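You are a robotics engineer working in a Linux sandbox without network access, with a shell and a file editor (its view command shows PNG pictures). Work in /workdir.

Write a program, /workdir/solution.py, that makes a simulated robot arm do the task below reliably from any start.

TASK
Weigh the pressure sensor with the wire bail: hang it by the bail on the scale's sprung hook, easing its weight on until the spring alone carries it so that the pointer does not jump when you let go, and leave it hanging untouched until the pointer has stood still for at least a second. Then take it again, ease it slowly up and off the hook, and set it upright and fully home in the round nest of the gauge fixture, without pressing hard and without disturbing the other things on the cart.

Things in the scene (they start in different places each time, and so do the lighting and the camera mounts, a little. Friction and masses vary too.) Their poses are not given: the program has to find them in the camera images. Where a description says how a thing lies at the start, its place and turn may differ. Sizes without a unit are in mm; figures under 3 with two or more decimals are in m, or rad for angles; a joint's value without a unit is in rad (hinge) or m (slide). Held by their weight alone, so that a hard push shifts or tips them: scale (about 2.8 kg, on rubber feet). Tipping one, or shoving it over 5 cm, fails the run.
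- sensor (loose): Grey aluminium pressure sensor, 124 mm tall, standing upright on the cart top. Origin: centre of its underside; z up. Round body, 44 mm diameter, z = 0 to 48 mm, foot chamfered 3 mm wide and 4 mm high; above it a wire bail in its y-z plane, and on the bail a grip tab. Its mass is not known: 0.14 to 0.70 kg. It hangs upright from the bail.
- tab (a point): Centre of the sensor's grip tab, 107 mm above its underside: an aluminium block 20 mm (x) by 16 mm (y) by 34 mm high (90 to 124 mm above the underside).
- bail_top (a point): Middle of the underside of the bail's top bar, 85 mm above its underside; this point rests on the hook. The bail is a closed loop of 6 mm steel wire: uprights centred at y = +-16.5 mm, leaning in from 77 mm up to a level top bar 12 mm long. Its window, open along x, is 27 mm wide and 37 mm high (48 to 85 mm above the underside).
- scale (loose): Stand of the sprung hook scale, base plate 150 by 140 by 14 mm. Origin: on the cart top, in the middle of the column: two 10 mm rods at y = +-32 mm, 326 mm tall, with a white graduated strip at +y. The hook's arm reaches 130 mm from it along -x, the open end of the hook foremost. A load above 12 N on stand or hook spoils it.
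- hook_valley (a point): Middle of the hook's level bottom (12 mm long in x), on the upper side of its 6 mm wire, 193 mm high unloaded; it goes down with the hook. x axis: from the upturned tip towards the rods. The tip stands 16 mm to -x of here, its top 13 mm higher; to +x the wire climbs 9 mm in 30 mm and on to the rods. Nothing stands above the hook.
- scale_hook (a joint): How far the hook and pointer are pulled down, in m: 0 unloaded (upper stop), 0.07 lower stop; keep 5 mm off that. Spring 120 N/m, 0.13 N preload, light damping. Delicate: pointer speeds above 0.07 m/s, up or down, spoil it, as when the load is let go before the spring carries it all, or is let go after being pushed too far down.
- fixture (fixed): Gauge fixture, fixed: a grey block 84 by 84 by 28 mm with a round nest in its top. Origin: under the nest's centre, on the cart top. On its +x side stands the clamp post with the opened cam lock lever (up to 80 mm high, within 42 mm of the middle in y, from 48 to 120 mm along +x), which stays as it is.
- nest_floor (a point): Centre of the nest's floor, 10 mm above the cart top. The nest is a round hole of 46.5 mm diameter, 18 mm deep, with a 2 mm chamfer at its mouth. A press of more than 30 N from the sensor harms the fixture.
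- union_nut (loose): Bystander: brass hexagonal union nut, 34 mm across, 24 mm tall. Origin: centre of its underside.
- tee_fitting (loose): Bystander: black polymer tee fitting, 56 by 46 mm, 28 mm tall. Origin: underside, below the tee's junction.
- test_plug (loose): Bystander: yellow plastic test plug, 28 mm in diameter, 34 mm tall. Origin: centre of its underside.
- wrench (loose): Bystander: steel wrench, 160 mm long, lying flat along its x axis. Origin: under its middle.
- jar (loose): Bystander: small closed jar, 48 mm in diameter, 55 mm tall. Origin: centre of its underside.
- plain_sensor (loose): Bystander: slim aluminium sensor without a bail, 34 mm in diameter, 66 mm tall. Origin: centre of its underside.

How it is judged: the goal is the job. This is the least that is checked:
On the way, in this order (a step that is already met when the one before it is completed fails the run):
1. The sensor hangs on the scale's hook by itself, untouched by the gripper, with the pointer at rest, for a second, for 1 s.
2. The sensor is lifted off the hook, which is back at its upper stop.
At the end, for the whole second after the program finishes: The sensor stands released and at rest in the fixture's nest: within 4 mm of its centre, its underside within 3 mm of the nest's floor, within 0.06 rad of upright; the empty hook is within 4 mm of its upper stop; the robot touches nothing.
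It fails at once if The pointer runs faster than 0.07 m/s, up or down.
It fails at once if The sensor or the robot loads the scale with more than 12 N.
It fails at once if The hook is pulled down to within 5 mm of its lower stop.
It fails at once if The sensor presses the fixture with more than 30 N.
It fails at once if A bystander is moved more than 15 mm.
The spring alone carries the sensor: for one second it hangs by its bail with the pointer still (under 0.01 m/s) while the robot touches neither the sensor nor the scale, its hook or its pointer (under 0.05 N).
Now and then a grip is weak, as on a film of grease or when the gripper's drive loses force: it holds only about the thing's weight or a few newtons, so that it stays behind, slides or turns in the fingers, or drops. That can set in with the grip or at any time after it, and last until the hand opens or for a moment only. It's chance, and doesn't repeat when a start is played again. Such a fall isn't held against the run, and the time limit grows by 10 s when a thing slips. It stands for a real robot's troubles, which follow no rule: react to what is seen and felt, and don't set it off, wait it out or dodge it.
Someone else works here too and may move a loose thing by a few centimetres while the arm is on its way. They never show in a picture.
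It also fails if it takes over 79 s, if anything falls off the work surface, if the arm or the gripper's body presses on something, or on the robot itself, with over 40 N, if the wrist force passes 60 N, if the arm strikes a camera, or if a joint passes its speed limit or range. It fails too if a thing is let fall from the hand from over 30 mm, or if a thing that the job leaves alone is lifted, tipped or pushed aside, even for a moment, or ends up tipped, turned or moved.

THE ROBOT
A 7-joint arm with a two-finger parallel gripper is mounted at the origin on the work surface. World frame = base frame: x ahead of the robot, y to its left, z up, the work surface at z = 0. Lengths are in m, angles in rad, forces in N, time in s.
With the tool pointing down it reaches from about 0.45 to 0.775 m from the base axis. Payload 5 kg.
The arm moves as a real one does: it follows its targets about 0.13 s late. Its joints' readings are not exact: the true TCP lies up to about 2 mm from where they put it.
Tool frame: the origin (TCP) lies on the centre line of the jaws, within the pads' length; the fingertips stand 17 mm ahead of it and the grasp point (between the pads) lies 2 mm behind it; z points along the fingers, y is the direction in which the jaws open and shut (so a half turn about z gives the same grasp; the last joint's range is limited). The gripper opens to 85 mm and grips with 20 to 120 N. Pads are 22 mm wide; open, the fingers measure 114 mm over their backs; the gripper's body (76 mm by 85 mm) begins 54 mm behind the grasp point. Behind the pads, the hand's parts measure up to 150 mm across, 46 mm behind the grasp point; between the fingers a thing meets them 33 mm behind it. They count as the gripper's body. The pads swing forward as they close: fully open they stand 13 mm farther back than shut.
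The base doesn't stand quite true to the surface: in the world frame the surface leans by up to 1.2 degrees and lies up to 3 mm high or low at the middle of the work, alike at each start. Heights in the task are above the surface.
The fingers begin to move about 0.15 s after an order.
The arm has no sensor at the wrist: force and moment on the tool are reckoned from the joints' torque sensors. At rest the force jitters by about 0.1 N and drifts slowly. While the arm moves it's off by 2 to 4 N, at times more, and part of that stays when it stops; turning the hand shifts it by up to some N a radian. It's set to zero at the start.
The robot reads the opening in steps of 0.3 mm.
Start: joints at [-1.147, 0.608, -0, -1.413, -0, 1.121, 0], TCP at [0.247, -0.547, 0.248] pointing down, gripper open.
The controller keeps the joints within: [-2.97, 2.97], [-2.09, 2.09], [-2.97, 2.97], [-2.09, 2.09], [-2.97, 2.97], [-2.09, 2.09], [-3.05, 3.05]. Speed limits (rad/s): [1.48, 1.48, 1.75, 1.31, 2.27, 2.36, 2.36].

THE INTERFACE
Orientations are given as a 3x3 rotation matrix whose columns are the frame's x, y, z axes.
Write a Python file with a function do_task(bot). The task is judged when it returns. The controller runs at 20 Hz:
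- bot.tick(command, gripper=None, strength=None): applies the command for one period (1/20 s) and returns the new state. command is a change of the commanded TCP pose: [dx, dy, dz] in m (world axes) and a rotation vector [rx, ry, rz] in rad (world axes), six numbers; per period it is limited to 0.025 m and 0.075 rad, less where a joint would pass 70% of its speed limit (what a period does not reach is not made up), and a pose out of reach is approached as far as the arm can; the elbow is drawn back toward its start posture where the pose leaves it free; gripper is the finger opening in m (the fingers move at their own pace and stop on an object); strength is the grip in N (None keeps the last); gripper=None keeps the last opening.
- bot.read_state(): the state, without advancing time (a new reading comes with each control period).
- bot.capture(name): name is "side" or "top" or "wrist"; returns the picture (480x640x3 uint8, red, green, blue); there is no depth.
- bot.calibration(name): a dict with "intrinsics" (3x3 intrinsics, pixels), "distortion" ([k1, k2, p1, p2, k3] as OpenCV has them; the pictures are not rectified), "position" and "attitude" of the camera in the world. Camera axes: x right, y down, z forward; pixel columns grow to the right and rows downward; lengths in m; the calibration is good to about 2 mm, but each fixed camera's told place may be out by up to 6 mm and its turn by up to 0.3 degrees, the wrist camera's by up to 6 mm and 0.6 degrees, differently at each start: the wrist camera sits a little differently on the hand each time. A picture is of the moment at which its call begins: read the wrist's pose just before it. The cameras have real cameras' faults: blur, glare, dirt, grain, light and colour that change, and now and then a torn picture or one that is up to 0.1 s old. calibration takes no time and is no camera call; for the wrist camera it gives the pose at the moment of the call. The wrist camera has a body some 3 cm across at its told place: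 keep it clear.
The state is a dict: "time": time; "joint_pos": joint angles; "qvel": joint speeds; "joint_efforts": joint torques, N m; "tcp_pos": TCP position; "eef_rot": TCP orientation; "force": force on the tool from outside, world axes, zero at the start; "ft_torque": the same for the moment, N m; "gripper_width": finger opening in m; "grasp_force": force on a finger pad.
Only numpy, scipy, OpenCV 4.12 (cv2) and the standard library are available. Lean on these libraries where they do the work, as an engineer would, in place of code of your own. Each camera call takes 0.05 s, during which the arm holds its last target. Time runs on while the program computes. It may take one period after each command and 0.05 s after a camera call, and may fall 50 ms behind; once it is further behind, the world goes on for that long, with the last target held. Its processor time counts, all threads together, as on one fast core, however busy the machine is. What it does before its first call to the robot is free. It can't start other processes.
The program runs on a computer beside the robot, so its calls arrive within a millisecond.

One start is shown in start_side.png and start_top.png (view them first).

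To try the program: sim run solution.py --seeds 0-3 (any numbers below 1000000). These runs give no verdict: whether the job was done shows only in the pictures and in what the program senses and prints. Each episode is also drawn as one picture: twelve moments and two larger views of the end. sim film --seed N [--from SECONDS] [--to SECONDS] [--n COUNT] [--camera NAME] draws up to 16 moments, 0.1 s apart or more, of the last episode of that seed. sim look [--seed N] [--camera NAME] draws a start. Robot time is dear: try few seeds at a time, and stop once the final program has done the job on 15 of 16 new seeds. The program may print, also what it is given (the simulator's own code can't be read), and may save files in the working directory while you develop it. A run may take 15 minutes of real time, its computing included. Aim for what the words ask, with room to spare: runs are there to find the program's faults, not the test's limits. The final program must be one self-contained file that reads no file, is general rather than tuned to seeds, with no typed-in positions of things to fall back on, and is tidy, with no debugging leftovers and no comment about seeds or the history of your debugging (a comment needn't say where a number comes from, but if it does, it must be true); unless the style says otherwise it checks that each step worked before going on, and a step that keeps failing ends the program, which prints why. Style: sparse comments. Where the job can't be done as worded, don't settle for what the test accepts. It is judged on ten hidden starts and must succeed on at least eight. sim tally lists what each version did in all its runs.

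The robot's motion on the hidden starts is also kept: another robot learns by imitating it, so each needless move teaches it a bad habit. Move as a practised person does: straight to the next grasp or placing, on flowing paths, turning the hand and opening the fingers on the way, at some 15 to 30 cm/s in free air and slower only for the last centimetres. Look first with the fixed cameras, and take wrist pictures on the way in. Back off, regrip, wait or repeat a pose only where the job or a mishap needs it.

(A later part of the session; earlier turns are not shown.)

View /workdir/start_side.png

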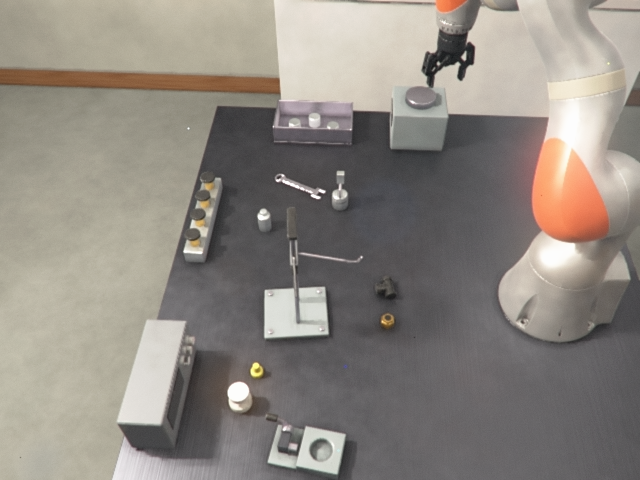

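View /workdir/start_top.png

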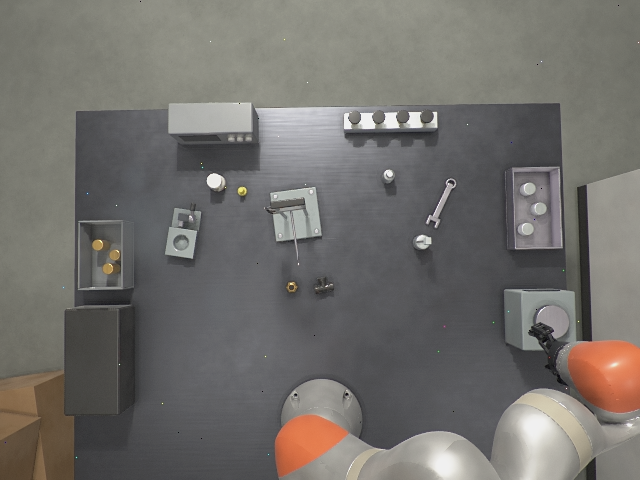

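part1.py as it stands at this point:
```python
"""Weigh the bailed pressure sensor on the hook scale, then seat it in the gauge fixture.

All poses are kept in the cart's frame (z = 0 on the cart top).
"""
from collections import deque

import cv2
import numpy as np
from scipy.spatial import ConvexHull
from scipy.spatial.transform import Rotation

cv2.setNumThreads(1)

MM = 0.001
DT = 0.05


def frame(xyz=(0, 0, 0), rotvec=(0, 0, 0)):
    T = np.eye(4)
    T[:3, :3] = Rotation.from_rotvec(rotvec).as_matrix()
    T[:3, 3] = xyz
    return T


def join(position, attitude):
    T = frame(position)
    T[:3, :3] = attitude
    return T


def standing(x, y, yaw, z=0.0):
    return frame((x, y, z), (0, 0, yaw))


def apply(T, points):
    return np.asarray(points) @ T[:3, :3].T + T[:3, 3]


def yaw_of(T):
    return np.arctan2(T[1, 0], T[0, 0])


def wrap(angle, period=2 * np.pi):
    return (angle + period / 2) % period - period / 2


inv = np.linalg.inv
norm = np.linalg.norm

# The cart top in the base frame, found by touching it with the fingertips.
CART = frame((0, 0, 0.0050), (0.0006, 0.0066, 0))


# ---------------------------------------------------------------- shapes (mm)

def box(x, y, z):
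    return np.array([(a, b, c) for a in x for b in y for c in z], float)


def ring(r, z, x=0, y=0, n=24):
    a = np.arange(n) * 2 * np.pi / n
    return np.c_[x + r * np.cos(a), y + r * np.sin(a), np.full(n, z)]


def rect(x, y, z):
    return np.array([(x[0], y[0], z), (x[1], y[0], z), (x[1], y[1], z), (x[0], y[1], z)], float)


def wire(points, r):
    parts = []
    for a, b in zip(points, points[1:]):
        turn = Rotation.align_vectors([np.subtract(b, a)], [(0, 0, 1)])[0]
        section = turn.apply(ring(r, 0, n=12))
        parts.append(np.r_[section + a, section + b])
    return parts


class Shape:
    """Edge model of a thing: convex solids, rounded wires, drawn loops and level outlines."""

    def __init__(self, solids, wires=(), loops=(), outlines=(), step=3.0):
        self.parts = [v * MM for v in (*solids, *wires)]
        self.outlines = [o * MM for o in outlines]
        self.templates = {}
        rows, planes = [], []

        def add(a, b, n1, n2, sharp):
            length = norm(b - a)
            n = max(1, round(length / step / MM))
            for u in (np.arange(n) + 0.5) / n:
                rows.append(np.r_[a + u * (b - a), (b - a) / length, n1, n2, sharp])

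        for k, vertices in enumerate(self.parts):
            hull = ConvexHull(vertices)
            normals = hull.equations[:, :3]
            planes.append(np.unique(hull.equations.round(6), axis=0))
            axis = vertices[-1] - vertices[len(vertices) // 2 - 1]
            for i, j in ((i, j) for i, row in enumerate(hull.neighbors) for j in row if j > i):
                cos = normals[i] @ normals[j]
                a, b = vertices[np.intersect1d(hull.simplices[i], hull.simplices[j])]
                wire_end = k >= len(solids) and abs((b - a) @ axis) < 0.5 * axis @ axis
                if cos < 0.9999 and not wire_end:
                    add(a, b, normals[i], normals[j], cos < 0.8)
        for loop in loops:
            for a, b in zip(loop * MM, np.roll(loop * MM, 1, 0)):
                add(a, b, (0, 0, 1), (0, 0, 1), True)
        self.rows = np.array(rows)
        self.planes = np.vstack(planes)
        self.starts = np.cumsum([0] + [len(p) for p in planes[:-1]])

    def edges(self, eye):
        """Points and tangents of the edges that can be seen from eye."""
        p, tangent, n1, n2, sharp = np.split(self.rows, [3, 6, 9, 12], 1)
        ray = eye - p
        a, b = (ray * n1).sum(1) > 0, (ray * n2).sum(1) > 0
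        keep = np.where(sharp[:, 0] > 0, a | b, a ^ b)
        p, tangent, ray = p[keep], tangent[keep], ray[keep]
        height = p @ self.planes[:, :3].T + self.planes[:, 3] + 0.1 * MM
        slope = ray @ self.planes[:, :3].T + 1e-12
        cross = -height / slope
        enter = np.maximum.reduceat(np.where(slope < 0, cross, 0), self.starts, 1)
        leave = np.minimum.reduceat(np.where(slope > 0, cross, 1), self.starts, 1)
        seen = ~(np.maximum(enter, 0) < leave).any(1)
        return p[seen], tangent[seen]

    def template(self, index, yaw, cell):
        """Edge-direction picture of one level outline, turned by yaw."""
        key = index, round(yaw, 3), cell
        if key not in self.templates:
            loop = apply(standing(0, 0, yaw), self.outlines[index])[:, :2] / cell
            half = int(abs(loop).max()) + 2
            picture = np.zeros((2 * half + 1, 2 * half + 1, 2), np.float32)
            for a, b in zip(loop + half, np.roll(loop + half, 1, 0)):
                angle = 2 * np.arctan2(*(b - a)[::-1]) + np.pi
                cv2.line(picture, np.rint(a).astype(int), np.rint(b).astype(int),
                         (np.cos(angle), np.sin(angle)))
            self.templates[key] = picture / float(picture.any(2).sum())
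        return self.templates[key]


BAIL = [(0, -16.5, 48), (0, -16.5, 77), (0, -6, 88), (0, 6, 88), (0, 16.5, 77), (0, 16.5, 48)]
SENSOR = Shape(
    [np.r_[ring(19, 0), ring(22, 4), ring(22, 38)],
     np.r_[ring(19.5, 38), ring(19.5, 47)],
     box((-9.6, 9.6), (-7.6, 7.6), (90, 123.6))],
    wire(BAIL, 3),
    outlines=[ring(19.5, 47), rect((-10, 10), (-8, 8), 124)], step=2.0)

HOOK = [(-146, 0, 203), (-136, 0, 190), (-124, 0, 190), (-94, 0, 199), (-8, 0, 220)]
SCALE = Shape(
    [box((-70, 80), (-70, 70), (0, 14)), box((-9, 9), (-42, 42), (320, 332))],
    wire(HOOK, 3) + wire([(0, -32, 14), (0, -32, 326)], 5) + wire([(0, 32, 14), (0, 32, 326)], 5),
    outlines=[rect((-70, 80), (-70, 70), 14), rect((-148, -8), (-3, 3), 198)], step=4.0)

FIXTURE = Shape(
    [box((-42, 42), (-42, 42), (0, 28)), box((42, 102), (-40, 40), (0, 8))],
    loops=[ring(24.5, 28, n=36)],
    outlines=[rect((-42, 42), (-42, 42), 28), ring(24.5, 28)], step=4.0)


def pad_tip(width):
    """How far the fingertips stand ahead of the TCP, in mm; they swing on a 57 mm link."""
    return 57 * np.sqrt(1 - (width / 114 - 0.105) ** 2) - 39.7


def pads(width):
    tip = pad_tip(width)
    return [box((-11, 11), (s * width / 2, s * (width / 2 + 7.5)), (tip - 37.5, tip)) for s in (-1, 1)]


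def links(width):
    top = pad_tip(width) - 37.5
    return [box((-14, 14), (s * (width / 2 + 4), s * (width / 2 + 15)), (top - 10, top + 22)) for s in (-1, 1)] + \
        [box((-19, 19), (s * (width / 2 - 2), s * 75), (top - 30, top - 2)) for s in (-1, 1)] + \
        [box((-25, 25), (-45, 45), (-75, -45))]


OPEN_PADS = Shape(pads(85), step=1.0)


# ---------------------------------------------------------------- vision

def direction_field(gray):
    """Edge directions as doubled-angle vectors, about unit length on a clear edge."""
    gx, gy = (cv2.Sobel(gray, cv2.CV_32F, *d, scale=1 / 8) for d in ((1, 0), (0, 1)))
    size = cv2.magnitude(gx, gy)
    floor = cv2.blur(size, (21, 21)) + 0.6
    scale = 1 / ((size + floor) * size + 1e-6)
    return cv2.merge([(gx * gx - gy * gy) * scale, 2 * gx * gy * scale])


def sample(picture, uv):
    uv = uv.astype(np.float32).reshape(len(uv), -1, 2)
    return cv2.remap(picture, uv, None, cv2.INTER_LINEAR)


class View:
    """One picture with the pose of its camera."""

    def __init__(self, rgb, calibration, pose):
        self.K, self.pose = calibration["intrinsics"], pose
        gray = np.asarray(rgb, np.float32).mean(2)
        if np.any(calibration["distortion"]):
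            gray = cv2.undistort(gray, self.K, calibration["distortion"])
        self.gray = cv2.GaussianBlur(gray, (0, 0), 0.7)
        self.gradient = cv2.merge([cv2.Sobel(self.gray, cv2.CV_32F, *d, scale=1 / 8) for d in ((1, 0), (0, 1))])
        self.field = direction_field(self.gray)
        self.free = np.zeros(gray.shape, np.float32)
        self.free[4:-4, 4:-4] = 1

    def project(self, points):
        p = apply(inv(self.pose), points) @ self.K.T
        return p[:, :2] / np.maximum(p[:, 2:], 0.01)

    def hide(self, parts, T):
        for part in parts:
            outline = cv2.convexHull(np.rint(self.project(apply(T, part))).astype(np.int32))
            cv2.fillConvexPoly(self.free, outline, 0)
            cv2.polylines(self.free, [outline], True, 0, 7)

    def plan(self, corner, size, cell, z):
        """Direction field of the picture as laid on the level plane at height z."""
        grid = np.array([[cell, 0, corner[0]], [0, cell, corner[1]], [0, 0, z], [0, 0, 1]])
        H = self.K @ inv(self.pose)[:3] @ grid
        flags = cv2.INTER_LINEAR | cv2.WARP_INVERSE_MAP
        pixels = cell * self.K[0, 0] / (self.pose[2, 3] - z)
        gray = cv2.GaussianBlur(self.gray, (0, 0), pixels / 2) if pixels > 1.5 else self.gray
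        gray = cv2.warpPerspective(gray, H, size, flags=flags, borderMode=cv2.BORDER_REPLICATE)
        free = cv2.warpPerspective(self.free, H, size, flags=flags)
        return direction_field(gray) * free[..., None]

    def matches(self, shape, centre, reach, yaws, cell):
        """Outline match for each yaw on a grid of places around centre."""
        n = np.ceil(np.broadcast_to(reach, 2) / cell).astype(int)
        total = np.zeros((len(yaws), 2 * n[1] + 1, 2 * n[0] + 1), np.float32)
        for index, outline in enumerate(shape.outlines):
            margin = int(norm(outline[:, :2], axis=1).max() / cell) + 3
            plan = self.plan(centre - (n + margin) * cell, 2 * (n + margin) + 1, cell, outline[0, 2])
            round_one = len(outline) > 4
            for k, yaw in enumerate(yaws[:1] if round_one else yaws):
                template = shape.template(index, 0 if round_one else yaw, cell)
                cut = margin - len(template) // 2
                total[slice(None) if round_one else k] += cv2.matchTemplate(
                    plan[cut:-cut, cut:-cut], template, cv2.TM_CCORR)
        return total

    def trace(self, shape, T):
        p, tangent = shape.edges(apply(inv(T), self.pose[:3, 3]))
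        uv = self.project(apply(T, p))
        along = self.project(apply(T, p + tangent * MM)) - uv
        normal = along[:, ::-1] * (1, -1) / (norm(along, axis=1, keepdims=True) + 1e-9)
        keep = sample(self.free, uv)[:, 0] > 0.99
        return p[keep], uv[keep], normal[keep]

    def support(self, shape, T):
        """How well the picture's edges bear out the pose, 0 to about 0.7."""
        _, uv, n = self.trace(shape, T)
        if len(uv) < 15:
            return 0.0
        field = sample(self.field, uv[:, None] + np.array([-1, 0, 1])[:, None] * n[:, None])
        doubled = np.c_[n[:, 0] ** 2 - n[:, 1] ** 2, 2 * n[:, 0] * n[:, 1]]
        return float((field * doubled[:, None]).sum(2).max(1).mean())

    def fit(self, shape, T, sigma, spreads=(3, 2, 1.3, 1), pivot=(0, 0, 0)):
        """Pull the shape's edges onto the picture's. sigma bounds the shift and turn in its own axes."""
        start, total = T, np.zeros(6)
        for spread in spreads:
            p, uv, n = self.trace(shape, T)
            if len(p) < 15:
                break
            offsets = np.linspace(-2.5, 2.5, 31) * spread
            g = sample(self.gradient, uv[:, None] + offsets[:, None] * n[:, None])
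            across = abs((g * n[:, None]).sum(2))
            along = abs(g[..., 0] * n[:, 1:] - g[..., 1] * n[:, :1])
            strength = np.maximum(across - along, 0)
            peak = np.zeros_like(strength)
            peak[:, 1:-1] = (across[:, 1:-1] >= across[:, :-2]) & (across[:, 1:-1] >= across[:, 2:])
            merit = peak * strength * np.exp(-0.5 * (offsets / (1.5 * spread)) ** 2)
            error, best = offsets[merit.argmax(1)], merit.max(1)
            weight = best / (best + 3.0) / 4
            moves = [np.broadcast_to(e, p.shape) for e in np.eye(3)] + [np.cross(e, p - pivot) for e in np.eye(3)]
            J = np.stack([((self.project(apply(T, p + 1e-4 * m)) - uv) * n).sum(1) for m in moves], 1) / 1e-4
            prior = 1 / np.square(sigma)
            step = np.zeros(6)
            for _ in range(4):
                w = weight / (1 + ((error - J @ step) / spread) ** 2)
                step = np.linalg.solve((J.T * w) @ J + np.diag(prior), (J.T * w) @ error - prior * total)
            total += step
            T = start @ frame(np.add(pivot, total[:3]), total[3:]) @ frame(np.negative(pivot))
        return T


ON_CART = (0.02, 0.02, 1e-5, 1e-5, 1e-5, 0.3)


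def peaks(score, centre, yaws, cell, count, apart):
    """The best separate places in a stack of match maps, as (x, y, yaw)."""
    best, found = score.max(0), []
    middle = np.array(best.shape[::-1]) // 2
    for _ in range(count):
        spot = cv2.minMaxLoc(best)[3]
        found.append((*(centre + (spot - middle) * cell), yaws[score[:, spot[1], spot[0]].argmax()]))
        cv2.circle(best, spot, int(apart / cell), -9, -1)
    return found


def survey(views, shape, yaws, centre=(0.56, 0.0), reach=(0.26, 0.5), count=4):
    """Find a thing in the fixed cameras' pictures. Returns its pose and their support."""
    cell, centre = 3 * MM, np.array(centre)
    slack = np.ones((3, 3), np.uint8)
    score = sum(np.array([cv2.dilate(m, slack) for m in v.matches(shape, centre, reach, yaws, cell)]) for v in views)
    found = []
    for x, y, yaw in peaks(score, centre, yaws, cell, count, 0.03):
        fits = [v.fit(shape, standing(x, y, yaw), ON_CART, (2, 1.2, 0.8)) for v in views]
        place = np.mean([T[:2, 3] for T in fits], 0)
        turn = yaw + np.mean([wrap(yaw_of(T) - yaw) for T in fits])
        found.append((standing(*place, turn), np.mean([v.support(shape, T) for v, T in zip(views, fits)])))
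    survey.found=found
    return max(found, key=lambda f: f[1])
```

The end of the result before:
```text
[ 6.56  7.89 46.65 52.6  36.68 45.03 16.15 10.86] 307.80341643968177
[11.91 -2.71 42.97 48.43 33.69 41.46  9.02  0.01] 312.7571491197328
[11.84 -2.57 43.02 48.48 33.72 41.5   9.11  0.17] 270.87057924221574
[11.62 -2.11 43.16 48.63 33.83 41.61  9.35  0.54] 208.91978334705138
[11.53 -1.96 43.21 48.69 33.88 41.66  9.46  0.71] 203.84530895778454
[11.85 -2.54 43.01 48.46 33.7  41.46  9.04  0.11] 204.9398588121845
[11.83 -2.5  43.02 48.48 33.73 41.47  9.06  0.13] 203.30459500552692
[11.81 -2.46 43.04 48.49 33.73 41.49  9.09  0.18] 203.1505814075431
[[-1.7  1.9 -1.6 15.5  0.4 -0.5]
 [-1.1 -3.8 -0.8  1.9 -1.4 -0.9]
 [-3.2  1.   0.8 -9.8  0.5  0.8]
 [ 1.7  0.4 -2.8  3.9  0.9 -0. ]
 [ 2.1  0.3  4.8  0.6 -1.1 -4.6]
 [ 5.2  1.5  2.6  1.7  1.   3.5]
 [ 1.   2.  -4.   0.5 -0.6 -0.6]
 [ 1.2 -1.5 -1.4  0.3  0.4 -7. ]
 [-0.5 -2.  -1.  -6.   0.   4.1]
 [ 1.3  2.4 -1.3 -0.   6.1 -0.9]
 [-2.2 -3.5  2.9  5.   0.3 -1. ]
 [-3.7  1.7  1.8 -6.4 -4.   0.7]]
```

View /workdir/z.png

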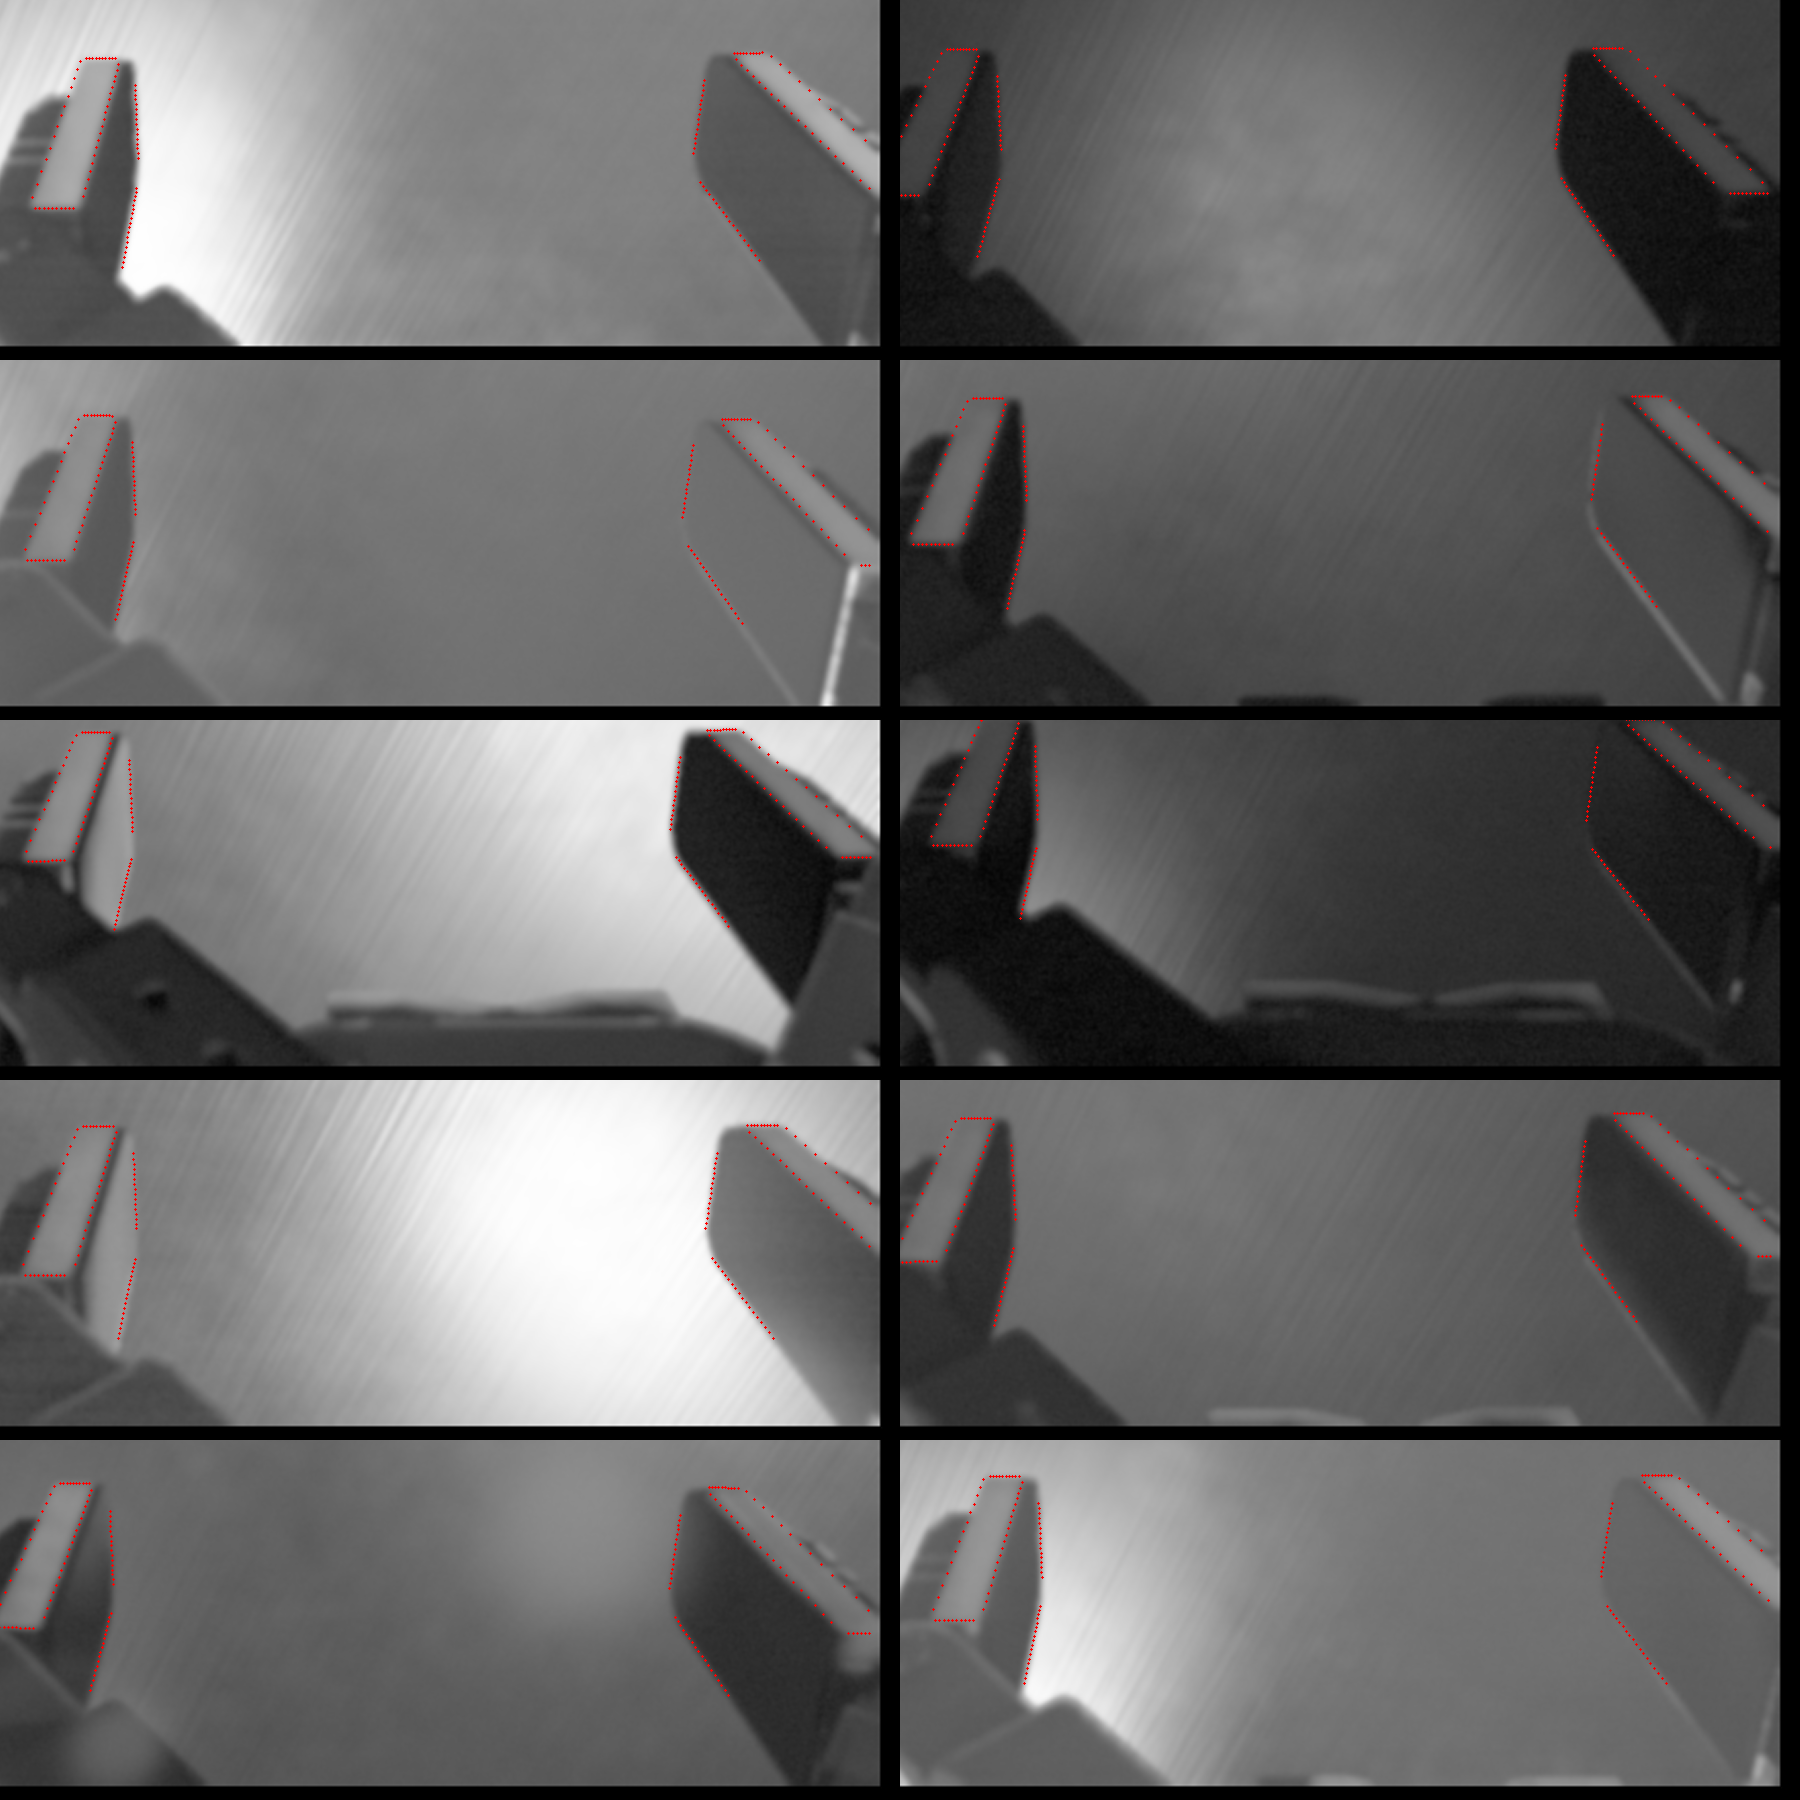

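```bash
cd /workdir; python3 - <<'E'
s=open('part1.py').read()
s=s[:s.index("\n\ndef survey")]
s=s.replace("(-8, 0, 220)]","(-8, 0, 225)]").replace("(320, 332)","(317, 329)")
s=s.replace("def __init__(self, solids, wires=(), loops=(), outlines=(), step=3.0):","def __init__(self, solids, wires=(), loops=(), outlines=(), bands=(), step=3.0):")
s=s.replace("        self.templates = {}\n","        self.bands = np.array(bands) * MM\n        self.templates = {}\n")
s=s.replace("rect((-10, 10), (-8, 8), 124)], step=2.0)","rect((-9.6, 9.6), (-7.6, 7.6), 123.6)], bands=(47.5, 89, 123), step=2.0)")
s=s.replace("""    outlines=[rect((-70, 80), (-70, 70), 14), rect((-148, -8), (-3, 3), 198)], step=4.0)
""","""    outlines=[rect((-70, 80), (-70, 70), 14)], step=6.0)
SCALE_FRONT = Shape(
    [box((-70, 80), (-70, 70), (0, 14))], wire(HOOK, 2.7), loops=[ring(2.3, 205.8, x=-146.5, n=8)],
    outlines=[rect((-70, 80), (-70, 70), 14), rect((-148, -100), (-2.5, 2.5), 194), ring(2.3, 205, x=-146.5, n=8)],
    bands=(100,), step=2.0)
""")
s=s.replace("round_one = len(outline) > 4","round_one = np.ptp(norm(outline[:, :2], axis=1)) < 1e-6 and len(outline) > 4")
s=s.replace("""        _, uv, n = self.trace(shape, T)
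        if len(uv) < 15:""","""        p, uv, n = self.trace(shape, T)
        if len(uv) < 15:""")
s=s.replace("np.array([-1, 0, 1])[:, None] * n[:, None])","np.array([-0.7, 0, 0.7])[:, None] * n[:, None])")
s=s.replace("""        doubled = np.c_[n[:, 0] ** 2 - n[:, 1] ** 2, 2 * n[:, 0] * n[:, 1]]
        return float((field * doubled[:, None]).sum(2).max(1).mean())
""","""        agreement = (field * doubled(n)[:, None]).sum(2).max(1)
        band = np.digitize(p[:, 2], shape.bands)
        return float(np.mean([agreement[band == b].sum() / max((band == b).sum(), 8) for b in set(band)]))
""")
s=s.replace("def sample(picture, uv):","""def doubled(n):
    return np.c_[n[:, 0] ** 2 - n[:, 1] ** 2, 2 * n[:, 0] * n[:, 1]]


def sample(picture, uv):""")
a=s.index("def pad_tip");b=s.index("# ---------------------------------------------------------------- vision")
s=s[:a]+'''class OpenPads:
    """Edges of the two pads as the wrist camera sees them with the hand fully open (tool frame)."""

    bands = ()
    LINES = [((11.8, 43.7, -2.5), (11.8, 47.8, -2.5), 10), ((11.8, 43.7, -36.2), (11.8, 47.8, -36.2), 10),
             ((11.8, 48.5, -3.5), (11.8, 48.5, -34), 14), ((11.8, 43, -4.5), (11.8, 43, -34), 20),
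             ((6, 41.5, 0.2), (-6, 41.5, 0.2), 16), ((-9.1, 41.5, -3), (-9.1, 41.5, -20), 18)]

    def edges(self, eye):
        lines = [np.linspace(a, b, n) * (1, side, 1) * MM for a, b, n in self.LINES for side in (-1, 1)]
        tangents = np.vstack([np.gradient(line, axis=0) for line in lines])
        return np.vstack(lines), tangents / norm(tangents, axis=1, keepdims=True)


def finger_parts(width):
    """Boxes round the pads and their links in the tool frame; the pads swing on 57 mm links."""
    half = width / MM / 2
    tip = 57 * np.sqrt(1 - (half / 57 - 0.105) ** 2) - 39.7
    parts = [box((-25, 25), (-45, 45), (-75, -55))]
    for side in (-1, 1):
        parts += [box((-9, 9.5), (side * (half + 2), side * (half + 8)), (tip - 38, tip - 1)),
                  box((-8, 8), (side * (half + 8), side * (half + 15)), (tip - 40, tip - 10)),
                  box((-14, 14), (side * (half + 3), side * 75), (tip - 65, tip - 38))]
    return [p * MM for p in parts]


'''+s[b:]
s+='''

def fit_both_ways(views, shape, x, y, yaw, z, spreads):
    """Fit in each view; the sensor's tab is nearly square, so it is also tried a quarter turn round."""
    found = []
    for turn in (yaw, yaw + np.pi / 2) if shape is SENSOR else (yaw,):
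        fits = [v.fit(shape, standing(x, y, turn, z), ON_CART, spreads) for v in views]
        place = np.mean([T[:2, 3] for T in fits], 0)
        turn += np.mean([wrap(yaw_of(T) - turn) for T in fits])
        found.append((np.mean([v.support(shape, T) for v, T in zip(views, fits)]), standing(*place, turn, z)))
    return max(found, key=lambda f: f[0])


def search(views, shape, yaws, centre, reach, cell, count, z=0.0):
    """Find a standing thing within reach of centre. Returns the support and the pose."""
    centre = np.array(centre)
    maps = [v.matches(shape, centre, reach, yaws, cell, z) for v in views]
    if len(views) > 1:
        maps = [np.array([cv2.dilate(m, None) for m in stack]) for stack in maps]
    found = [fit_both_ways(views, shape, *spot, z, (2.2, 1.3, 0.9))
             for spot in peaks(sum(maps), centre, yaws, cell, count, 10 * cell)]
    return max(found, key=lambda f: f[0])


def true_mount(view):
    """Correct the wrist camera's told pose on the hand by where it sees the open pads."""
    pads = OpenPads()
    p, _, n = view.trace(pads, np.eye(4))
    span = np.arange(-7, 7.1, 0.7) * MM
    shifts = np.stack(np.meshgrid(span, span, span[::2]), -1).reshape(-1, 3)
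    uv = view.project((p[::2] + shifts[:, None]).reshape(-1, 3)).reshape(len(shifts), -1, 2)
    score = (sample(cv2.GaussianBlur(view.field, (0, 0), 1.2), uv) * doubled(n[::2])).sum((1, 2))
    T = view.fit(pads, frame(shifts[score.argmax()]), (0.003, 0.003, 0.003, 0.001, 0.001, 0.004), (2, 1.5, 1))
    return view.support(pads, T), inv(T) @ view.pose
'''
s=s.replace("def matches(self, shape, centre, reach, yaws, cell):","def matches(self, shape, centre, reach, yaws, cell, z):").replace("cell, outline[0, 2])","cell, z + outline[0, 2])")
open('part1.py','w').write(s)
E
cat > part2.py <<'E'


class Thing:
    """Running estimate of where a thing stands, from wrist pictures."""

    def __init__(self, shape, pose, key, turns, least, period=2 * np.pi):
        self.shape, self.key, self.turns, self.least, self.period = shape, np.array(key) * MM, turns, least, period
        self.reset(pose)

    def reset(self, pose):
        self.pose, self.fits, self.sure = pose, deque([pose], 3), False

    def point(self, T=None):
        return apply(self.pose if T is None else T, self.key)

    def update(self, view):
        u, v = view.project(self.point()[None])[0]
        if not (40 < u < 600 and 15 < v < 420):
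            return
        support, T = 0, self.pose
        if len(self.fits) > 1:
            T = view.fit(self.shape, self.pose, ON_CART, pivot=self.key)
            support = view.support(self.shape, T)
        if support < self.least + 0.1 or norm(self.point(T) - self.point()) > 3 * MM:
            yaws = np.round(yaw_of(self.pose) / 0.05) * 0.05 + np.array(self.turns)
            wide = search([view], self.shape, yaws, self.pose[:2, 3], 0.06, 1.5 * MM, 1, self.pose[2, 3])
            support, T = max((support, T), wide, key=lambda f: f[0])
        if support < self.least:
            self.sure = False
            return
        self.fits.append(T)
        yaw = yaw_of(self.pose)
        rows = np.array([(*self.point(F), yaw + wrap(yaw_of(F) - yaw, self.period)) for F in self.fits])
        middle = np.median(rows, 0) if len(rows) == 3 else rows[-1]
        self.pose = standing(*middle[:2], middle[3], middle[2]) @ frame(-self.key)
        self.sure = len(rows) == 3 and norm(rows[-1, :3] - middle[:3]) < 2 * MM \
            and np.sort(norm((rows - middle) * (1, 1, 1, 0.02), axis=1))[1] < 2 * MM


# ---------------------------------------------------------------- arm

AXES = np.array([(0, 0, 1), (0, 1, 0), (0, 0, 1), (0, -1, 0), (0, 0, 1), (0, 1, 0), (0, 0, 1)], float)
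LINKS = (0, 0.36, 0, 0.42, 0, 0.40, 0)
JOINT_SPEED = np.array([1.48, 1.48, 1.75, 1.31, 2.27, 2.36, 2.36])
# N m/rad, fitted to how far the servos give under known presses.
JOINT_STIFFNESS = np.array([12000, 14200, 10000, 7830, 2400, 1700, 600.0])
METRIC = np.array([1, 1, 1, 0.22])
FAST, ACCELERATION = 0.28, 0.6
PAD_STIFFNESS = 50000.0


class Failure(Exception):
    pass


class Slip(Exception):
    pass


def hand_frame(pose):
    return standing(pose[0], pose[1], pose[3], pose[2]) @ np.diag([1.0, -1, -1, 1])


def twist(a, b):
    return np.r_[b[:3, 3] - a[:3, 3], Rotation.from_matrix(b[:3, :3] @ a[:3, :3].T).as_rotvec()]


def reachable(pose):
    """Push a pose out of the dead zone round the base, where the elbow is fully bent."""
    least = np.sqrt(max(0.417 ** 2 - (pose[2] - 0.074) ** 2, 0.1))
    return np.r_[pose[:2] * max(1, least / norm(pose[:2])), pose[2:]]


class Arm:
    """Hand pointing down; a pose is (x, y, z, yaw)."""

    def __init__(self, bot):
        self.bot = bot
        self.state = bot.read_state()
        self.opening = self.state["gripper_width"]
        self.openings = deque([self.opening] * 3, 3)
        self.speed, self.still_since = 0.0, 0.0
        self.errors = deque(maxlen=4)
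        self.zero([self.tool()])

    def zero(self, readings):
        """Take the unloaded arm's readings at rest as its commanded pose."""
        offset = np.mean([twist(readings[0], T) for T in readings], 0)
        self.command = join(readings[0][:3, 3] + offset[:3], frame(rotvec=offset[3:])[:3, :3] @ readings[0][:3, :3])
        T = inv(CART) @ self.command
        self.pose = np.r_[T[:3, 3], yaw_of(T)]

    def tool(self):
        return join(self.state["tcp_pos"], self.state["eef_rot"])

    def hand(self):
        return inv(CART) @ self.tool()

    @property
    def time(self):
        return self.state["time"]

    def jacobian(self):
        R, p, columns = np.eye(3), np.zeros(3), []
        for link, axis, turn in zip(LINKS, AXES, Rotation.from_rotvec(AXES * self.state["joint_pos"][:, None]).as_matrix()):
            p, R = p + R[:, 2] * link, R @ turn
            columns.append((self.state["tcp_pos"] - p, R @ axis))
        levers, axes = np.transpose(columns, (1, 0, 2))
        return np.c_[np.cross(axes, levers), axes].T

    def note(self, state):
        self.state = state
        self.errors.append(twist(self.command, self.tool()))

    def tick(self, pose=None):
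        step = np.zeros(6)
        if pose is not None:
            # Staying under the controller's own limits keeps self.command exact.
            change = reachable(pose) - self.pose
            step = twist(self.command, CART @ hand_frame(self.pose + change))
            joints = abs(np.linalg.pinv(self.jacobian()) @ step) / (0.55 * JOINT_SPEED * DT)
            self.pose = self.pose + change / max(1, joints.max(), norm(step[:3]) / 0.023, norm(step[3:]) / 0.07)
            target = CART @ hand_frame(self.pose)
            step, self.command = twist(self.command, target), target
            self.still_since = self.time
        self.openings.append(self.opening)
        self.note(self.bot.tick(step, self.opening, GRIP))

    def capture(self, name):
        """Picture, calibration and the hand's pose at that moment."""
        self.state = self.bot.read_state()
        hand, calibration = self.hand(), self.bot.calibration(name)
        picture = self.bot.capture(name)
        self.note(self.bot.read_state())
        return picture, calibration, hand

    def follow(self, route, look=None, feel=None, every=3):
        """Run along route(), a list of (pose, speed) that may shift on the way, rounding its corners.

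        look is called every few periods, feel every period; either ends the move by returning True.
        """
        start, leg, count = self.pose, 0, 0
        while True:
            stops = route()
            points = np.array([start] + [reachable(p) for p, _ in stops]) * METRIC
            speeds = np.array([v for _, v in stops])
            spans = np.diff(points, axis=0)
            lengths = norm(spans, axis=1) + 1e-9
            marks = np.r_[0, np.cumsum(lengths)]
            here = self.pose * METRIC
            shares = np.clip(((here - points[:-1]) * spans).sum(1) / lengths ** 2, 0, 1)
            gaps = norm(points[:-1] + shares[:, None] * spans - here, axis=1)
            leg = min(leg, len(stops) - 1)
            while leg + 1 < len(stops) and gaps[leg + 1] <= gaps[leg] + 1e-6:
                leg += 1
            done = marks[leg] + shares[leg] * lengths[leg]
            aim = min(done + 0.2 * self.speed + 3 * MM, marks[-1])
            towards = np.array([np.interp(aim, marks, c) for c in points.T]) - here
            left = norm(towards) + marks[-1] - aim
            if left < 0.02 * MM:
                break
            ahead = np.maximum(marks[leg:-1] - done - self.speed * DT, 0)
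            limit = min(np.sqrt(speeds[leg:] ** 2 + 2 * ACCELERATION * ahead).min(), np.sqrt(1.4 * ACCELERATION * left))
            self.speed = np.clip(limit, self.speed - 2.5 * ACCELERATION * DT, self.speed + ACCELERATION * DT)
            count += 1
            # The periods on either side of a picture share the one it costs.
            stretch = 1.5 if look and count % every < 2 and count > 1 else 1
            self.tick(self.pose + towards / METRIC * min(1, self.speed * DT * stretch / (norm(towards) + 1e-9)))
            if feel and feel() or look and count % every == 0 and look():
                self.speed = 0.0
                return True
        self.speed = 0.0
        return False

    def move(self, *stops, **watch):
        return self.follow(lambda: stops, **watch)

    def shifted(self, dz):
        return self.pose + (0, 0, dz, 0)

    def load(self, meanwhile=None):
        """Outside force on the hand at rest, from the servos' give, which has no friction error."""
        while self.time < self.still_since + 0.7:
            (meanwhile or self.tick)()
        J = self.jacobian()
        return CART[:3, :3].T @ np.linalg.solve((J / JOINT_STIFFNESS) @ J.T, np.mean(self.errors, 0))[:3]

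    def ease_grip(self):
        """Let the pads' force die away, so that any load left passes over gradually."""
        self.opening = max(self.opening, self.state["gripper_width"] - 0.3 * MM)
        self.tick()
        self.openings.extend([self.opening] * 3)
        for _ in range(40):
            force = self.state["grasp_force"]
            if force < 0.3 or self.opening > TAB_WIDTH + 0.4 * MM:
                break
            coming = force - PAD_STIFFNESS * (self.openings[-1] - self.openings[0])
            self.opening += np.clip(0.33 * coming, 0.12, 8) / PAD_STIFFNESS
            self.tick()

    def open(self, width):
        self.opening = width
        for _ in range(20):
            self.tick()
            if self.state["gripper_width"] > min(width - MM, TAB_WIDTH + 8 * MM):
                return
        raise Failure("the fingers do not open")

    def close(self):
        """Close on the tab, slowly for the last millimetres. Returns whether it is held."""
        self.opening = min(self.opening, TAB_WIDTH + 5 * MM)
        for _ in range(30):
            self.tick()
            if self.state["gripper_width"] < TAB_WIDTH + 14 * MM:
                self.opening = max(self.opening - 1.2 * MM, TAB_WIDTH - 2 * MM)
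            if self.state["grasp_force"] > 0.8 * GRIP or self.state["gripper_width"] < TAB_WIDTH - 1.6 * MM:
                break
        self.opening = TAB_WIDTH - 2 * MM
        return self.gripping() and self.state["gripper_width"] < TAB_WIDTH + 1.5 * MM

    def gripping(self):
        return self.state["grasp_force"] > 0.4 * GRIP


# ---------------------------------------------------------------- the job

GRIP = 50.0
TAB_WIDTH = 16 * MM
GRASP = np.array([0, 0, 110 * MM])
BAIL_TOP = np.array([0, 0, 85 * MM])
SPRING, PRELOAD = 120.0, 0.13
DEEPEST = 61 * MM
THREAD_RISE = 22 * MM
STANDOFF = 48 * MM
HOOK_SPEED = 0.038
NEST_FLOOR, NEST_MOUTH = 10 * MM, 28 * MM
WORKSPACE = (0.56, 0.0), (0.26, 0.5)
HALF_TURN = np.arange(8) * np.pi / 8
IN_HAND = (0.003, 0.001, 0.0015, 0.006, 0.04, 0.015)


class Job:
    def __init__(self, bot):
        self.arm = Arm(bot)
        self.held = None
        self.weighed = False
        self.survey()

    # ---- seeing

    def fixed_views(self):
        shots = [self.arm.capture(name) for name in ("top", "side")]
        return [View(picture, c, inv(CART) @ join(c["position"], c["attitude"])) for picture, c, _ in shots]

    def survey(self):
        arm, readings = self.arm, []
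        for _ in range(3):
            shots = []
            for _ in range(2):
                shots.append(arm.capture("wrist"))
                readings.append(arm.tool())
            views = self.fixed_views()
            _, told, hand = shots[0]
            mount = inv(CART @ hand) @ join(told["position"], told["attitude"])
            found = {"pads": true_mount(View(np.mean([s[0] for s in shots], 0), told, mount)),
                     "sensor": search(views, SENSOR, HALF_TURN, *WORKSPACE, 3 * MM, 4),
                     "scale": search(views, SCALE, np.arange(-7, 8) * 0.11, *WORKSPACE, 5 * MM, 2),
                     "fixture": search(views, FIXTURE, np.arange(-4, 5) * 0.17, *WORKSPACE, 4 * MM, 2)}
            missing = [name for name, (support, _) in found.items() if support < 0.27]
            if not missing:
                break
        else:
            raise Failure("not found in the pictures: " + ", ".join(missing))
        for _ in range(2):
            arm.tick()
            readings.append(arm.tool())
        arm.zero(readings)
        self.mount = found["pads"][1]
        self.sensor = Thing(SENSOR, found["sensor"][1], (0, 0, 107), HALF_TURN[:4] - 0.6, 0.25, np.pi)
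        self.scale = Thing(SCALE_FRONT, found["scale"][1], (-130, 0, 193), (-0.15, -0.1, -0.05, 0, 0.05, 0.1, 0.15), 0.25)
        self.nest = Thing(FIXTURE, found["fixture"][1], (0, 0, 28), (0,), 0.3)

    def wrist_view(self):
        picture, calibration, hand = self.arm.capture("wrist")
        view = View(picture, calibration, hand @ self.mount)
        view.hide(finger_parts(self.arm.state["gripper_width"]), hand)
        return view, hand

    def fit_in_hand(self, view, hand, guess):
        T = view.fit(SENSOR, hand @ guess, IN_HAND, (4, 2.5, 1.5, 1), GRASP)
        return view.support(SENSOR, T), inv(hand) @ T

    def look(self, thing=None):
        """One wrist picture: follow the held sensor, and the thing the hand is heading for."""
        view, hand = self.wrist_view()
        if self.held is not None:
            support, T = self.fit_in_hand(view, hand, self.held)
            if support < 0.25:
                slid = [self.held @ frame((0, 0, -d * MM)) for d in (5, 10, 16)]
                support, T = max([(support, T)] + [self.fit_in_hand(view, hand, g) for g in slid], key=lambda f: f[0])
            self.unseen = 0 if support > 0.17 else self.unseen + 1
            if not self.unseen:
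                self.held_fits.append(np.r_[T[:3, 3], Rotation.from_matrix(self.gripped[:3, :3].T @ T[:3, :3]).as_rotvec()])
                middle = np.median(self.held_fits, 0)
                self.held = join(middle[:3], self.gripped[:3, :3] @ frame(rotvec=middle[3:])[:3, :3])
            view.hide(SENSOR.parts, hand @ self.held)
        if thing:
            thing.update(view)

    def slipped(self):
        moved = inv(self.gripped) @ self.held
        return self.unseen > 1 or norm(apply(moved, GRASP) - GRASP) > 4 * MM or norm(self.held[:2, 2]) > 0.06

    def check_grip(self):
        if not self.arm.gripping() or self.slipped():
            raise Slip

    def carry(self, route, thing=None, every=3):
        self.arm.follow(route, lambda: self.look(thing), self.check_grip, every)

    def confirm(self, thing, name):
        for _ in range(8):
            if thing.sure:
                return
            self.look(thing)
        raise Failure(f"the wrist camera cannot make out the {name}")

    # ---- planning

    def placing(self, point, target, yaw):
        """Hand pose that brings a point of the held sensor to target."""
        return np.r_[target - apply(hand_frame((0, 0, 0, yaw)) @ self.held, point), yaw]

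    def at_hook(self, back=0.0, rise=0.0, aside=0.0):
        target = self.scale.point() + self.scale.pose[:3, :3] @ (-back, aside, rise)
        return self.placing(BAIL_TOP, target, yaw_of(self.scale.pose))

    def round_scale(self, start, goal):
        """A stop in front of the scale, for an empty hand that has to get past it."""
        sides = apply(inv(self.scale.pose), [start[:3], goal[:3]])[:, 1]
        if sides[0] * sides[1] > 0:
            return []
        stop = start + (goal - start) * sides[0] / (sides[0] - sides[1])
        x = min(apply(inv(self.scale.pose), stop[:3])[0], -0.16)
        stop[:3] = apply(self.scale.pose, (x, 0, 0.28))
        stop[:2] *= max(1, 0.39 / norm(stop[:2]))
        return [(stop, FAST)]

    # ---- steps

    def take(self, sensor_pose):
        """Close on the tab and note how the sensor sits in the hand."""
        if not self.arm.close():
            raise Slip
        seen = inv(self.arm.hand()) @ sensor_pose
        tab = apply(seen, GRASP)
        guess = hand_frame((tab[0], 0, tab[2] + GRASP[2], 0))
        support, T = self.fit_in_hand(*self.wrist_view(), guess)
        self.held = self.gripped = T if support > 0.2 else guess
        self.held_fits = deque([np.r_[self.held[:3, 3], 0, 0, 0]] * 2, 3)
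        self.unseen = 0

    def pick(self):
        arm, sensor = self.arm, self.sensor
        start = arm.pose
        handy = (start[3] + 2 * yaw_of(self.scale.pose)) / 3
        yaw = handy
        arm.opening = 45 * MM

        def route():
            nonlocal yaw
            turn = wrap(yaw_of(sensor.pose) - yaw, np.pi)
            yaw = yaw + turn if abs(turn) < 0.5 else handy + wrap(yaw_of(sensor.pose) - handy, np.pi)
            grasp = np.r_[apply(sensor.pose, GRASP), yaw]
            above = grasp + (0, 0, 0.075, 0)
            stops = self.round_scale(start, above) + [(above, FAST), (grasp + (0, 0, 0.045, 0), 0.15)]
            if sensor.sure or arm.pose[2] < grasp[2] + 0.04:
                stops += [(grasp + (0, 0, 0.02, 0), 0.1), (grasp, 0.06)]
            return stops

        def look():
            if norm(arm.pose[:2] - sensor.pose[:2, 3]) < 0.25:
                self.look(sensor)

        arm.follow(route, lambda: self.look(sensor))
        if arm.pose[2] > sensor.pose[2, 3] + GRASP[2] + 0.01:
            self.confirm(sensor, "sensor")
            arm.move(*route()[-2:], look=lambda: self.look(sensor))
        self.take(sensor.pose)
        self.home = sensor.pose

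    def bring_to_hook(self):
        """Carry the sensor to just before the hook's tip, and weigh it in the hand there."""
        arm = self.arm
        lifted = arm.shifted(0.095)
        side = np.clip(apply(inv(self.scale.pose), arm.pose[:3])[1], -0.07, 0.07)
        self.scale.reset(self.scale.pose)
        self.carry(lambda: [(lifted, 0.2), (self.at_hook(STANDOFF + 0.01, THREAD_RISE, side), FAST),
                            (self.at_hook(STANDOFF, THREAD_RISE), 0.14)], self.scale)

        def watch():
            self.look(self.scale)
            self.check_grip()

        weight = -arm.load(watch)[2]
        self.confirm(self.scale, "hook")
        if not 1.0 < weight < 7.6:
            raise Failure(f"the load in the hand, {weight:.1f} N, cannot be the sensor's weight")
        self.sag = (weight - PRELOAD) / SPRING
        print(f"weight in the hand {weight:.2f} N")

    def lower_onto_hook(self):
        self.arm.follow(lambda: [(self.at_hook(STANDOFF - 0.01, THREAD_RISE), 0.08),
                                 (self.at_hook(0, THREAD_RISE), 0.08),
                                 (self.at_hook(0, 0.008), 0.06),
                                 (self.at_hook(0, -self.sag), HOOK_SPEED)], self.look, every=4)

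    def let_hang(self):
        """Trim the height until the hand feels no load, then let go."""
        arm = self.arm
        for _ in range(5):
            force = arm.load()
            if abs(force[2]) < 0.15:
                break
            goal = arm.shifted(force[2] / SPRING)
            if goal[2] < self.at_hook(0, -DEEPEST)[2]:
                raise Failure("the spring does not take the sensor's weight")
            arm.move((goal, HOOK_SPEED))
        else:
            raise Failure("the load on the hand does not settle at the hook")
        self.hanging = arm.hand() @ self.held
        self.held = None
        arm.ease_grip()
        arm.open(34 * MM)

    def wait_until_still(self):
        """Watch the hanging sensor's tab, which moves with the pointer, until it has stood still."""
        arm, track = self.arm, []
        begun = since = arm.time
        while arm.time < since + 2.1:
            if arm.time > begun + 12:
                raise Failure("the pointer does not come to rest")
            view, _ = self.wrist_view()
            T = view.fit(SENSOR, self.hanging, (0.003, 0.003, 0.003, 0.05, 0.05, 0.2), (4, 2, 1), BAIL_TOP)
            if view.support(SENSOR, T) > 0.17:
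                track.append((arm.time, *view.project(apply(T, BAIL_TOP)[None])[0], T))
            arm.tick()
        if len(track) < 5:
            raise Failure("the sensor is not seen hanging on the hook")
        self.track = track
        self.weighed = True

    def lift_off_hook(self):
        arm = self.arm
        self.take(self.hanging)
        free = arm.shifted(self.sag + 3 * MM)
        clear = arm.shifted(self.sag + THREAD_RISE)
        out = clear - np.r_[self.scale.pose[:3, 0] * STANDOFF, 0]
        return [(free, HOOK_SPEED), (clear, 0.07), (out, 0.12)]

    def bring_to_nest(self, lead):
        arm, nest = self.arm, self.nest
        start = lead[-1][0]
        yaw = start[3]
        side = np.sign(apply(inv(self.scale.pose), nest.point())[1])
        aside = start + np.r_[self.scale.pose[:3, 1] * side * 0.05, 0]
        nest.reset(nest.pose)

        def route():
            def over(height):
                return self.placing((0, 0, 0), nest.point() + (0, 0, height), yaw)
            stops = lead + [(aside, 0.2), (over(0.075), FAST), (over(0.03), 0.14), (over(0.012), 0.07)]
            return stops + ([(over(0.002), 0.04)] if nest.sure else [])

        self.carry(route, nest)
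        self.confirm(nest, "nest")

    def seat(self):
        arm = self.arm
        floor = self.placing((0, 0, 0), self.nest.point() - (0, 0, NEST_MOUTH - NEST_FLOOR), arm.pose[3])
        forces = deque([arm.state["force"][2]], 6)
        arm.opening = TAB_WIDTH - 0.2 * MM

        def touched():
            force = arm.state["force"][2]
            if force > np.median(forces) + 3.5:
                return True
            forces.append(force)

        arm.move((floor + (0, 0, 0.019, 0), 0.03), (floor + (0, 0, 0.004, 0), 0.03), (floor - (0, 0, 0.005, 0), 0.01), feel=touched)
        stop = np.r_[arm.pose[:2], arm.hand()[2, 3], arm.pose[3]]
        arm.tick(stop)
        print(f"touched {(stop[2] - floor[2]) / MM:.1f} mm above the expected floor")
        self.held = None
        arm.ease_grip()
        arm.open(38 * MM)
        arm.move((arm.shifted(0.06), 0.15))

    def run(self):
        self.pick()
        self.bring_to_hook()
        self.lower_onto_hook()
        self.let_hang()
        self.wait_until_still()
        self.bring_to_nest(self.lift_off_hook())
        self.seat()


def do_task(bot):
    try:
        Job(bot).run()
    except Failure as reason:
        print("stopped:", reason)
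E
cat > devtail.py <<'E'


import pickle as _pk, time as _tm, os as _os, traceback as _tb
_LOG=[];_PICS=[];_EV=[];_J=[]
class _Bot:
    def __init__(s,b):s.b=b
    def __getattr__(s,k):return getattr(s.b,k)
    def tick(s,c,g=None,st=None):
        r=s.b.tick(c,g,st);_LOG.append(dict(r,g=g,cmd=_J[0].arm.command[:3,3].copy(),pose=_J[0].arm.pose.copy()));return r
    def capture(s,n):
        st=s.b.read_state();c=s.b.calibration(n);im=s.b.capture(n);_PICS.append(dict(name=n,st=st,c=c,im=im));return im
def _wrap(cls,name,after=None,show=True):
    f=getattr(cls,name)
    def g(s,*a,**k):
        if show:_EV.append('%.2f %s'%(_J[0].arm.time,name))
        r=f(s,*a,**k)
        if after:after(s,r,*a)
        return r
    setattr(cls,name,g)
def _fmt(x):return np.array2string(np.array(x,float),precision=2,suppress_small=True)
def _held(T):return _fmt(np.r_[apply(T,GRASP)*1e3,np.degrees(Rotation.from_matrix(np.diag([1,-1,-1.])@T[:3,:3]).as_rotvec())])
for _n in [n for n in vars(Job) if n in ('pick','bring_to_hook','lower_onto_hook','let_hang','wait_until_still','lift_off_hook','bring_to_nest','seat','recover','put_down','find_sensor','release_in_nest','stand_up')]:_wrap(Job,_n)
_wrap(Job,'take',lambda s,r,*a:_EV.append('held '+_held(s.held)))
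_wrap(Arm,'load',lambda s,r,*a:_EV.append('load '+_fmt(r)),False)
_wrap(Arm,'ease_grip')
_wrap(Job,'fit_in_hand',lambda s,r,*a:_PICS[-1].update(hs=r[0],hT=r[1]),False)
_wrap(Job,'wrist_view',lambda s,r:_PICS[-1].update(pose=r[0].pose,hand=r[1]),False)
_wrap(Thing,'update',lambda s,r,v:_PICS[-1].update(thing=[k for k,x in globals().items() if x is s.shape][0],T=s.pose,fit=s.fits[-1],sure=s.sure,key=s.key),False)
_init=Job.__init__
def _i(s,b):_J.append(s);_init(s,b)
Job.__init__=_i
_do=do_task
def do_task(bot):
    try:_do(_Bot(bot))
    except Exception:print(_tb.format_exc()[-700:])
    finally:
        print(' | '.join(_EV))
        _pk.dump((_LOG,_PICS,_EV,{k:v for k,v in vars(_J[0]).items() if k in('track','mount','sag')}),open('data/run.tmp','wb'))
E
cat > go.sh <<'E'
#!/bin/bash
cd /workdir; cat part1.py part2.py > solution.py
for s in "$@"; do ( sed "s#data/run.tmp#data/r$s.pkl#" <(cat solution.py devtail.py) > dev$s.py; sim run dev$s.py --seeds $s > out$s.txt 2>&1; rm dev$s.py ) ; cat out$s.txt; rm out$s.txt; done
E
chmod +x go.sh; time ./go.sh 7
```

```text
seed 7: stopped at 20.67 s: the program stopped with an error, or used up its computing time (20.67 s, 0.62 s of it while the program computed)
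  peaks (forces smoothed over 0.04 s; joint_speed as a share of its limit): {'wrist_N': 20.6, 'joint_speed': 0.48}
  printed:
    Traceback (most recent call last):
      File "/workdir/dev7.py", line 905, in do_task
        _pk.dump((_LOG,_PICS,_EV,{k:v for k,v in vars(_J[0]).items() if k in('track','mount','sag')}),open('data/r7.pkl','wb'))
        ~~~~~~~~^^^^^^^^^^^^^^^^^^^^^^^^^^^^^^^^^^^^^^^^^^^^^^^^^^^^^^^^^^^^^^^^^^^^^^^^^^^^^^^^^^^^^^^^^^^^^^^^^^^^^^^^^^^^^^^
    OSError: [Errno 27] File too large
    weight in the hand 1.48 N
    touched 1.3 mm above the expected floor
    0.81 pick | 4.46 take | held [ 1.5   0.67 -0.07  0.14  1.15 -0.51] | 5.26 bring_to_hook | load [ 0.06  0.06 -1.48] | 8.47 lower_onto_hook | 9.78 let_hang | load [1.4 0.2 0.4] | load [ 1.32  0.21 -0.06] | 11.18 ease_grip | 11.97 wait_until_still | 14.07 lift_off_hook | 14.07 take | held [ 3.27 -0.09 -0.2  -0.18  1.39  0.24] | 14.78 bring_to_nest | 17.82 seat | 18.88 ease_grip
seed 7 drawn, picture: /workdir/pics/film_18_7.png
1 run

real	0m48.747s
user	0m0.038s
sys	0m0.018s
```

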